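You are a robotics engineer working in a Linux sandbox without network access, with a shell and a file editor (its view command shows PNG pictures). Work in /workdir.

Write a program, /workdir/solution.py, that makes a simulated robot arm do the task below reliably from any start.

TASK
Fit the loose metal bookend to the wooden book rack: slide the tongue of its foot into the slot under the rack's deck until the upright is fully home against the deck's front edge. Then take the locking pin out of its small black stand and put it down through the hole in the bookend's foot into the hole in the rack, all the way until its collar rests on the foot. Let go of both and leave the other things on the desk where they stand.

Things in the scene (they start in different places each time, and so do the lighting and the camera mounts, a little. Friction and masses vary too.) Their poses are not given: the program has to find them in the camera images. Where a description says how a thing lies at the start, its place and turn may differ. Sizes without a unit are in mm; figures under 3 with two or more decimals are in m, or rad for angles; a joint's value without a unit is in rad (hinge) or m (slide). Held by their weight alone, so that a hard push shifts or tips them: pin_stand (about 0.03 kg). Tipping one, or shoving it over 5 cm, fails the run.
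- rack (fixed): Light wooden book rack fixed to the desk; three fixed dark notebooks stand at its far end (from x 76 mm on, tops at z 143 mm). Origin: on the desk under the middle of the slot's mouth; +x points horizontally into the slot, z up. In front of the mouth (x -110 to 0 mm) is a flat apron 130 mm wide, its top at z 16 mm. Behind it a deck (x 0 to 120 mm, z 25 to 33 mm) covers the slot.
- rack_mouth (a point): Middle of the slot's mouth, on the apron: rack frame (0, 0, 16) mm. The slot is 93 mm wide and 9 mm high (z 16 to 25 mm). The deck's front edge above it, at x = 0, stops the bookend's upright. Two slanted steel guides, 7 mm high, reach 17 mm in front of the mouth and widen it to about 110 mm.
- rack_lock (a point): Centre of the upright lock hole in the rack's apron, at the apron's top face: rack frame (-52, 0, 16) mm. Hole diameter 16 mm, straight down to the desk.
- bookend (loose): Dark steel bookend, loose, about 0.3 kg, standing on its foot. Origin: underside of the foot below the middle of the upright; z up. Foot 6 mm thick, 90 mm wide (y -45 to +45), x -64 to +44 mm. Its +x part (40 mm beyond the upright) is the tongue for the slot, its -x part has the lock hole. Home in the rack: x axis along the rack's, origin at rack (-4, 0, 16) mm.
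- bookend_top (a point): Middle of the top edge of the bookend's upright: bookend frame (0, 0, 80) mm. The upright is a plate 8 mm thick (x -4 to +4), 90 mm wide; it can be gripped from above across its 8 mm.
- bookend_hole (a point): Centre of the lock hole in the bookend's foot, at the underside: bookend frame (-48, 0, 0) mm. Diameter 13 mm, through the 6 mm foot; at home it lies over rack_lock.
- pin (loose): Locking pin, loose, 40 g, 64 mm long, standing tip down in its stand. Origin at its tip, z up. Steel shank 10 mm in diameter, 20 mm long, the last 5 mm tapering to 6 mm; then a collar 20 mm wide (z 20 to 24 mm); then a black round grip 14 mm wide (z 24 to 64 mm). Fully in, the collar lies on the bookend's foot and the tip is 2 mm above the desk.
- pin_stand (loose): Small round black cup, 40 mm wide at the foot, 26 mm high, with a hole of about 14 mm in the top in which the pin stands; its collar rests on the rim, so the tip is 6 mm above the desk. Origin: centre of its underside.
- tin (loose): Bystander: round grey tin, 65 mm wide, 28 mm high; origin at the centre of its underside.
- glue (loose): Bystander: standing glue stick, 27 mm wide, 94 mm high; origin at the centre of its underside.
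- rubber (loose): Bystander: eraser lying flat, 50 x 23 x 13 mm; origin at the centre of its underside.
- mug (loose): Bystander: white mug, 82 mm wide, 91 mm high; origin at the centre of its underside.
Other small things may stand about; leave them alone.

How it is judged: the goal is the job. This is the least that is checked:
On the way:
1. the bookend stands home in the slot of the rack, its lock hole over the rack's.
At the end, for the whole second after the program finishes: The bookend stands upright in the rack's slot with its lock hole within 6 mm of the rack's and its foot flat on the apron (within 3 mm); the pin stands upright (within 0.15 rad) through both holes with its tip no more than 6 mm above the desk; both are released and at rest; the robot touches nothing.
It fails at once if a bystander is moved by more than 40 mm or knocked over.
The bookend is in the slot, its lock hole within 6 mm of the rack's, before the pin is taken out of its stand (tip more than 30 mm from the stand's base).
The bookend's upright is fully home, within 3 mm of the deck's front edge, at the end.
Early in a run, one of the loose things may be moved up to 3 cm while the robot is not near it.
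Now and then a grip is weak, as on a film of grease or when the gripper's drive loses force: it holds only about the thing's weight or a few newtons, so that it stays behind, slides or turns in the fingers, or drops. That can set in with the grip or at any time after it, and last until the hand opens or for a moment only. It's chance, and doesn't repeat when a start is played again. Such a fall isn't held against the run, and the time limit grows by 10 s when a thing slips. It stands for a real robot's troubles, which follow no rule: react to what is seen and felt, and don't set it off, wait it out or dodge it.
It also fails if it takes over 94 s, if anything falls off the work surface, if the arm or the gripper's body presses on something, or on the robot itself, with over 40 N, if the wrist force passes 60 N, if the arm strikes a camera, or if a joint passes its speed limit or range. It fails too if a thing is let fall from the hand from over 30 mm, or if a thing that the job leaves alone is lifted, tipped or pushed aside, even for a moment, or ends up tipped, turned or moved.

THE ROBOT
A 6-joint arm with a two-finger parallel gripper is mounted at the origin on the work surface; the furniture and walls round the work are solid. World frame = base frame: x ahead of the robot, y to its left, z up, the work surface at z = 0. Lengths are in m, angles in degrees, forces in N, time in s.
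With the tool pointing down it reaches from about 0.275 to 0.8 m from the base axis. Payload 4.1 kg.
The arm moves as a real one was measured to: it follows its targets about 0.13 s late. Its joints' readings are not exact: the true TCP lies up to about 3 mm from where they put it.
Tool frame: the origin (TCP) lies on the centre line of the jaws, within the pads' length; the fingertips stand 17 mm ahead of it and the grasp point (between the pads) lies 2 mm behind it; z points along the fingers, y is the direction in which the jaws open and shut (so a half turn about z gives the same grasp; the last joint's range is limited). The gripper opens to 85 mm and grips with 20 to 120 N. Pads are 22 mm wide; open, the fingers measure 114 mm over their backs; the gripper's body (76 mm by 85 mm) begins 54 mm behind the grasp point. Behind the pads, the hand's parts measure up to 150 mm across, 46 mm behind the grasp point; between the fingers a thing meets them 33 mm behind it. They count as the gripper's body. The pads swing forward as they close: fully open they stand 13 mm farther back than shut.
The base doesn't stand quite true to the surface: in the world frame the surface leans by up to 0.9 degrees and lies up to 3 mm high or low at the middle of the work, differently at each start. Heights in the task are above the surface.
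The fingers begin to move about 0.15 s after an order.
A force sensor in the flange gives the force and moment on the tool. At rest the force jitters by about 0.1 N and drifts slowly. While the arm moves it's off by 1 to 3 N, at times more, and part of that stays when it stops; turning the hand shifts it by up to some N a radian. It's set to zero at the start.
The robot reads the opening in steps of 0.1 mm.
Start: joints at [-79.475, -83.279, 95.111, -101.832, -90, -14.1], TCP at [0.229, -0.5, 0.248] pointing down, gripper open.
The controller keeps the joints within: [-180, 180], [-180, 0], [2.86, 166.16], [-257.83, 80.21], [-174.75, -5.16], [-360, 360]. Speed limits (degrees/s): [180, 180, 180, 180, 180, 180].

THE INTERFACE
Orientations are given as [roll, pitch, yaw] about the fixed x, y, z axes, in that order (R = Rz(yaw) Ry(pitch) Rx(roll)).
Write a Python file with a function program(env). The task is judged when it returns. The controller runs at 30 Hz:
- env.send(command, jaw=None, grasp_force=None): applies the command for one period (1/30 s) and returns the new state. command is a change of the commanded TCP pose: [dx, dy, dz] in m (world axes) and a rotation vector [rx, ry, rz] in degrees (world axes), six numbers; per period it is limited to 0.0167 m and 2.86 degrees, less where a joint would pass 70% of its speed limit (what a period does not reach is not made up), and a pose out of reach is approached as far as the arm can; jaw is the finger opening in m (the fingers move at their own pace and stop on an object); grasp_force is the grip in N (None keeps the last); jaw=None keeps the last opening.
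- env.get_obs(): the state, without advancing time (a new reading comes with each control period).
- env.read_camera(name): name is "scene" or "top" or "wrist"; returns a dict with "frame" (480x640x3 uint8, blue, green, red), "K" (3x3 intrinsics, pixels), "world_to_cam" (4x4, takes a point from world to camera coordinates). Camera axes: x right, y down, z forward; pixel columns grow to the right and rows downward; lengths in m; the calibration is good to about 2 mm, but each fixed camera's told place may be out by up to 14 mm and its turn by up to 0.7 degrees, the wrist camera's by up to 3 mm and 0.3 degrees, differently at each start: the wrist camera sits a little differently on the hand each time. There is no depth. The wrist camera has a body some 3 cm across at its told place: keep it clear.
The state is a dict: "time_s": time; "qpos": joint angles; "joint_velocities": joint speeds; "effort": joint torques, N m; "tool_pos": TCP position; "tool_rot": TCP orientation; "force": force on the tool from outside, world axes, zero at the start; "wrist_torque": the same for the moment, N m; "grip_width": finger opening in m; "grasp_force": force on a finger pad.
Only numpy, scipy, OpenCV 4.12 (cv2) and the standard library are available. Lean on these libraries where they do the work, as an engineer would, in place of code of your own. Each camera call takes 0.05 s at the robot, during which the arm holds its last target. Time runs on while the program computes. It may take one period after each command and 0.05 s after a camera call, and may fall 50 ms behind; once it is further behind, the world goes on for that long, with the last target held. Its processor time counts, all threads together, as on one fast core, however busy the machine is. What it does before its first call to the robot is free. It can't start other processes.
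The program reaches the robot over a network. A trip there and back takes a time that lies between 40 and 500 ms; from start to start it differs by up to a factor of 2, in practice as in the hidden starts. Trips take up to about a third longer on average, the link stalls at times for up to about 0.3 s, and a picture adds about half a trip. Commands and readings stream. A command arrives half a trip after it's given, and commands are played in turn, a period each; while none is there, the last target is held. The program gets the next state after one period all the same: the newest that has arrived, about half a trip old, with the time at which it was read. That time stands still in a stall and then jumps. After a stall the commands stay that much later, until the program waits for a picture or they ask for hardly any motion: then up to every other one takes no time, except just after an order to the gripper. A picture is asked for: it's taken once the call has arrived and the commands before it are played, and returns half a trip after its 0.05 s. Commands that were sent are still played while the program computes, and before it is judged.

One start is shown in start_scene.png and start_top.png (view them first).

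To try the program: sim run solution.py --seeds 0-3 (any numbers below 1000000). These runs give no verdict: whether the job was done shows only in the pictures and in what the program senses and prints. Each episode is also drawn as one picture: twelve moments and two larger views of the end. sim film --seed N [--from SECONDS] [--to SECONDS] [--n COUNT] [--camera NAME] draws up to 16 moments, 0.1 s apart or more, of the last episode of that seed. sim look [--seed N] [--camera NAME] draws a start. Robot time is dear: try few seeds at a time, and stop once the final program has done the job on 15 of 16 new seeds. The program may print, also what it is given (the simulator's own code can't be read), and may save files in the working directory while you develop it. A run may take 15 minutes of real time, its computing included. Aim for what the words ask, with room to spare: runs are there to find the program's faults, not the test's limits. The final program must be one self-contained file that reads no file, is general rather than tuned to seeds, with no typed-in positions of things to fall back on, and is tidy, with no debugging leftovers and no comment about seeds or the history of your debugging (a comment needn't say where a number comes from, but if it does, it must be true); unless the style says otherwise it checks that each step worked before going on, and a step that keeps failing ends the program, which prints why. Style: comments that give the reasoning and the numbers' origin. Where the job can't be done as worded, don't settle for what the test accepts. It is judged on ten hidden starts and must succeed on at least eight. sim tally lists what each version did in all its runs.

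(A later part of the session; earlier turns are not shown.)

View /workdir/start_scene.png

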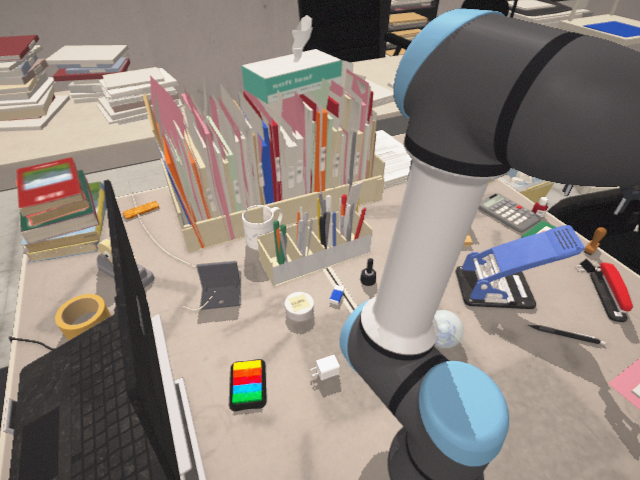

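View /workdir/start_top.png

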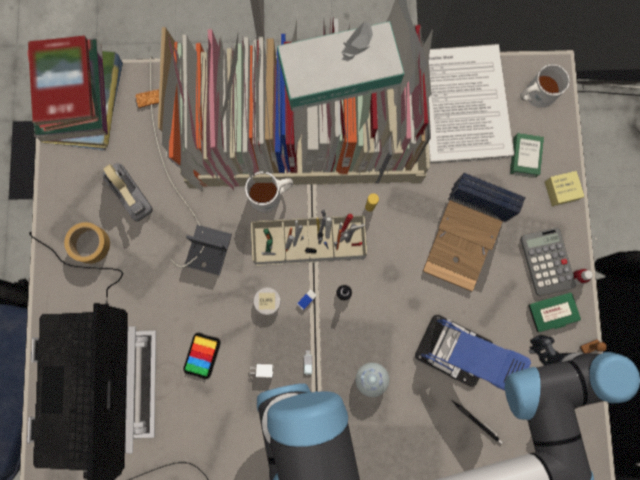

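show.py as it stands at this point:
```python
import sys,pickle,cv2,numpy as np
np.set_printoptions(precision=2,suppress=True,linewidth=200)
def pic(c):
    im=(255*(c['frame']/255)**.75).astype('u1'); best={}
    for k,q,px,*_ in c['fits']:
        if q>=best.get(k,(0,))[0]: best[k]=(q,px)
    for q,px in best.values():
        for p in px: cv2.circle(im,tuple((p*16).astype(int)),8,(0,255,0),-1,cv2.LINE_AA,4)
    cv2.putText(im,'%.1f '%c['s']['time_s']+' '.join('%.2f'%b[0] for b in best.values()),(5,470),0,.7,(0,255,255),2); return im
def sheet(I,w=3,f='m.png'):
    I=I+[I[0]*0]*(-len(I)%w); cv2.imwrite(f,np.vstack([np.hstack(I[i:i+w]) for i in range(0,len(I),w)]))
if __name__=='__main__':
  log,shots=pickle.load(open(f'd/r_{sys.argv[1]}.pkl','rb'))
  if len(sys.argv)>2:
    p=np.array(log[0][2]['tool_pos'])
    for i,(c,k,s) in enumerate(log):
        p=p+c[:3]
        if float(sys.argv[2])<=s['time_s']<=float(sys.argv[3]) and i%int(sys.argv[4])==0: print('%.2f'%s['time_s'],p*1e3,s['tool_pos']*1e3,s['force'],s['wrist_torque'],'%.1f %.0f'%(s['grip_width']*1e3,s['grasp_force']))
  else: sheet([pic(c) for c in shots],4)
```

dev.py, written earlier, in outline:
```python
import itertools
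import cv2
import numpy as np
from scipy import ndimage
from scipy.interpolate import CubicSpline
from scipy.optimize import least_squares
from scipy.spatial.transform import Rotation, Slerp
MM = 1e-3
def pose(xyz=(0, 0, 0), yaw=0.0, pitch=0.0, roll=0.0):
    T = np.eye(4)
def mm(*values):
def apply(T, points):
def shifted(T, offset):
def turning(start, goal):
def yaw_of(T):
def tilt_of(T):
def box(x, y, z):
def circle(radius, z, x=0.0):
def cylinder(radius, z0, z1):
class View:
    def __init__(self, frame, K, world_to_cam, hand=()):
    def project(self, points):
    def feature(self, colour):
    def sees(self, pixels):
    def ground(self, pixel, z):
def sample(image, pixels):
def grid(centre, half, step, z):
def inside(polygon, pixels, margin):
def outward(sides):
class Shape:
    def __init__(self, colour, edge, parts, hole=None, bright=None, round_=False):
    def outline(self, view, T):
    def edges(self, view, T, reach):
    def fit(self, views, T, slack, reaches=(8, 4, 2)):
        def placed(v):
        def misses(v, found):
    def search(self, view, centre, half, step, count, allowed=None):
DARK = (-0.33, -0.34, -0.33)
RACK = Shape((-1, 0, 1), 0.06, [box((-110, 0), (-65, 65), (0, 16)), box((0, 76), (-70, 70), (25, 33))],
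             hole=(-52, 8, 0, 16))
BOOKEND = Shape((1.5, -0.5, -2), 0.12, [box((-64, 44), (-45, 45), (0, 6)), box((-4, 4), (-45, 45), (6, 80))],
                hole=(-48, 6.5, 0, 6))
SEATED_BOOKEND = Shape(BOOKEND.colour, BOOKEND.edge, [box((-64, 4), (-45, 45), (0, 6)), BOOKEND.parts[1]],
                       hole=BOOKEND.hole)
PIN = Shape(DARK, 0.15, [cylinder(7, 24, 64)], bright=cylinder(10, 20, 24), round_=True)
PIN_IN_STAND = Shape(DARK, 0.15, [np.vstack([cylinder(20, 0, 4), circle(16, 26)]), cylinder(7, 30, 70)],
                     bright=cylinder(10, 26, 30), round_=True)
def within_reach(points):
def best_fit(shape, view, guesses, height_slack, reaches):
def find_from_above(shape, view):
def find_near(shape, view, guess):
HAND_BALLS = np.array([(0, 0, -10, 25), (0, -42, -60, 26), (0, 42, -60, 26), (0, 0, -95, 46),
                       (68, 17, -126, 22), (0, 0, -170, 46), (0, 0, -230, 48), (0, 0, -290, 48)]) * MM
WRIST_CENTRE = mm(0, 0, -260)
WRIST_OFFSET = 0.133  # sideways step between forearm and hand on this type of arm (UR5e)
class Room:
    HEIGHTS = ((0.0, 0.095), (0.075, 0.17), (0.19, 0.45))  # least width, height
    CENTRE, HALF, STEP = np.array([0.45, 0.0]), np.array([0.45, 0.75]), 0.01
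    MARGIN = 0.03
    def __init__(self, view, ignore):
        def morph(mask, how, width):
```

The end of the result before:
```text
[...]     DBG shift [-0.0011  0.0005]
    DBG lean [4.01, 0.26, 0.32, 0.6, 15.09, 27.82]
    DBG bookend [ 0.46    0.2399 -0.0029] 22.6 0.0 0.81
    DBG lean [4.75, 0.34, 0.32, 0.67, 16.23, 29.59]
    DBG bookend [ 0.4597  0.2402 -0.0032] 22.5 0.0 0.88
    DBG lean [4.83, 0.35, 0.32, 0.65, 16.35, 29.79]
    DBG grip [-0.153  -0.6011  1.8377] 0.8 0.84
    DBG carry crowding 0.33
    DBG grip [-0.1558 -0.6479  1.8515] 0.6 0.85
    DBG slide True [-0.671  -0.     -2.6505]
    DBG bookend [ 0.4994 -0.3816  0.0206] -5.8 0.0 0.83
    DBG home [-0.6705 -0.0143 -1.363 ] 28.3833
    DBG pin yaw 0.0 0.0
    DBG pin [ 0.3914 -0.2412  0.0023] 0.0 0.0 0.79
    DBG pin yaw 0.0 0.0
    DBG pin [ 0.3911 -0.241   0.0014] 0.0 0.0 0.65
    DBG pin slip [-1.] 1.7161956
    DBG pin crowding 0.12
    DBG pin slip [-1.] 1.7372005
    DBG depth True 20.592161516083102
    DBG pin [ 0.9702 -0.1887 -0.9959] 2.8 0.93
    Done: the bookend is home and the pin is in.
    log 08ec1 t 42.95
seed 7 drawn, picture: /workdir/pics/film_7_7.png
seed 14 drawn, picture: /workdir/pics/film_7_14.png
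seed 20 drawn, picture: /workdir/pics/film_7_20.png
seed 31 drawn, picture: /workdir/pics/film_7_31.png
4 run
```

View /workdir/pics/film_7_31.png

```bash
cd /workdir; cat > path.py <<'E'
import sys,pickle
from show import *
from dev import *
# clearance of hand+wrist against triangulated furniture boxes, and the path drawn on the top view
B={'laptop':((0,.335,0),(.40,.6,.44)),'pens':((.52,-.14,0),(.60,.07,.16)),'tray':((.50,-.17,0),(.61,.10,.08)),'files':((.70,-.3,0),(1,.28,.33))}
out=[]
for n in sys.argv[1:]:
    log,shots=pickle.load(open(f'd/r_{n}.pkl','rb')); c=shots[0]; v=View(c['frame'],c['K'],c['world_to_cam']); im=c['frame'].copy()
    res={k:(9,0) for k in B}
    for _,k,s in log:
        T=pose(s['tool_pos'],*s['tool_rot'][::-1]); q=np.radians(s['qpos'][0]); w=apply(T,WRIST_CENTRE); ax=np.array([-np.sin(q),np.cos(q),0]); back=np.cross(ax,T[:3,2]); back/=np.linalg.norm(back)
        P=np.vstack([apply(T,HAND_BALLS[:,:3]),w+.06*back,w+.12*back,w+.1*back-.12*ax]); r=np.r_[HAND_BALLS[:,3],.048,.048,.05]
        for b,(lo,hi) in B.items(): res[b]=min(res[b],(round(float((np.linalg.norm(P-np.clip(P,lo,hi),axis=1)-r).min()),3),round(s['time_s'],1)))
        cv2.circle(im,tuple(v.project(s['tool_pos']*[1,1,0]).astype(int)),1,(0,0,255) if s['grasp_force']>5 else (0,255,0),-1)
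    print(n,res); out.append(im[100:420])
sheet(out,3,'m2.png')
E
python3 path.py ca8ab 76d26 4556f 08ec1 6f430; python3 show.py 08ec1
```

View /workdir/m2.png

View /workdir/m.png

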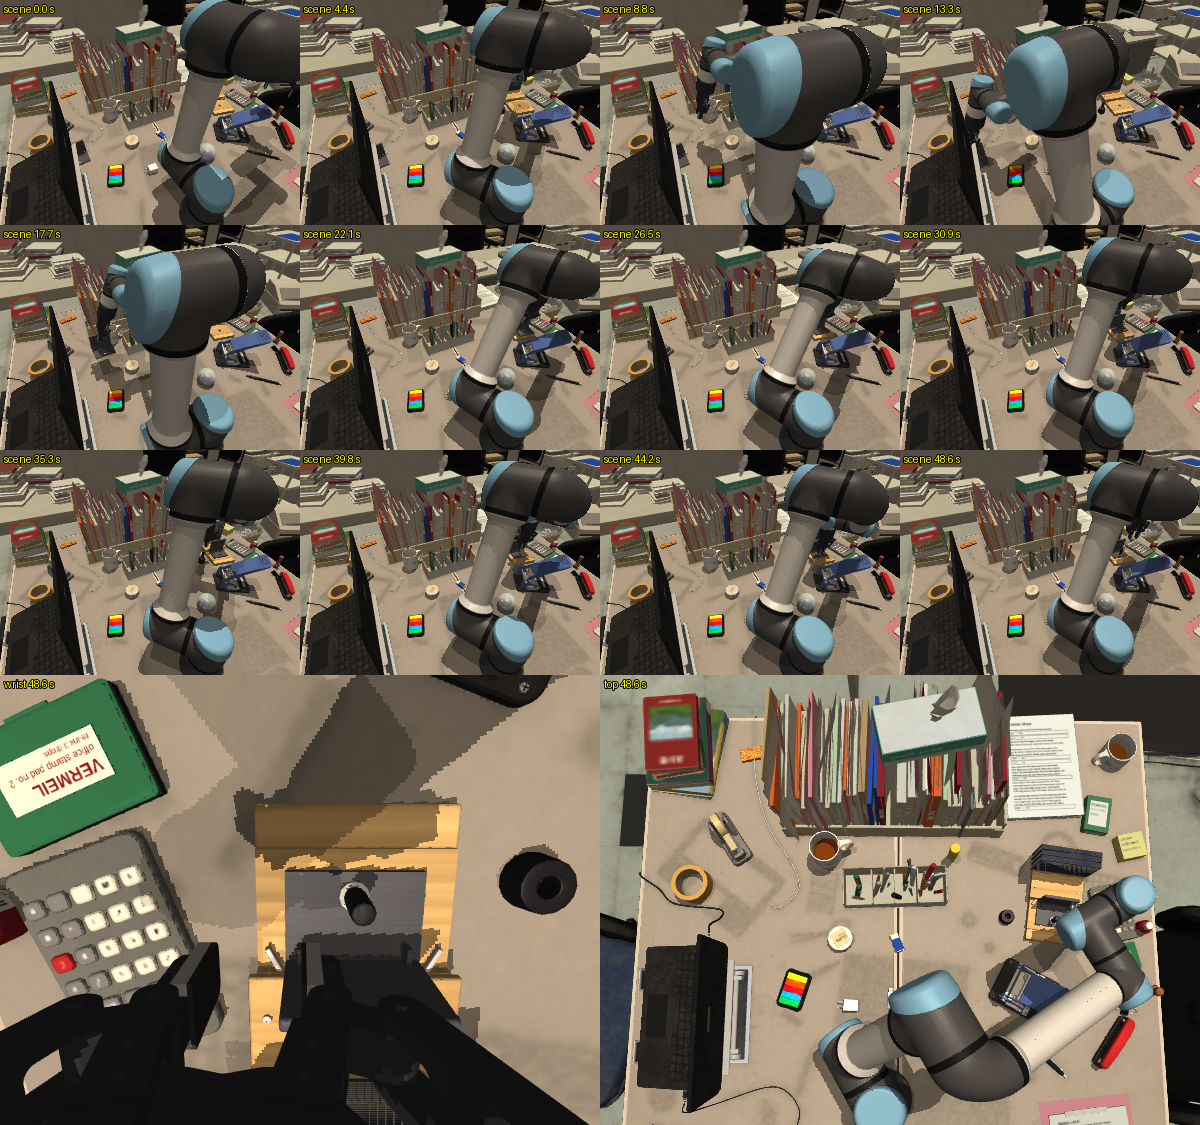

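```text
ca8ab {'laptop': (-0.009, 16.1), 'pens': (0.024, 7.5), 'tray': (0.03, 35.8), 'files': (0.119, 7.0)}
76d26 {'laptop': (-0.026, 12.2), 'pens': (0.02, 18.2), 'tray': (0.079, 18.1), 'files': (0.136, 17.9)}
4556f {'laptop': (0.032, 11.6), 'pens': (0.057, 7.2), 'tray': (0.062, 32.1), 'files': (0.11, 10.3)}
08ec1 {'laptop': (0.044, 8.7), 'pens': (0.054, 7.0), 'tray': (0.071, 12.2), 'files': (0.155, 6.5)}
6f430 {'laptop': (0.038, 8.8), 'pens': (0.039, 38.7), 'tray': (0.029, 40.0), 'files': (0.009, 11.5)}
```

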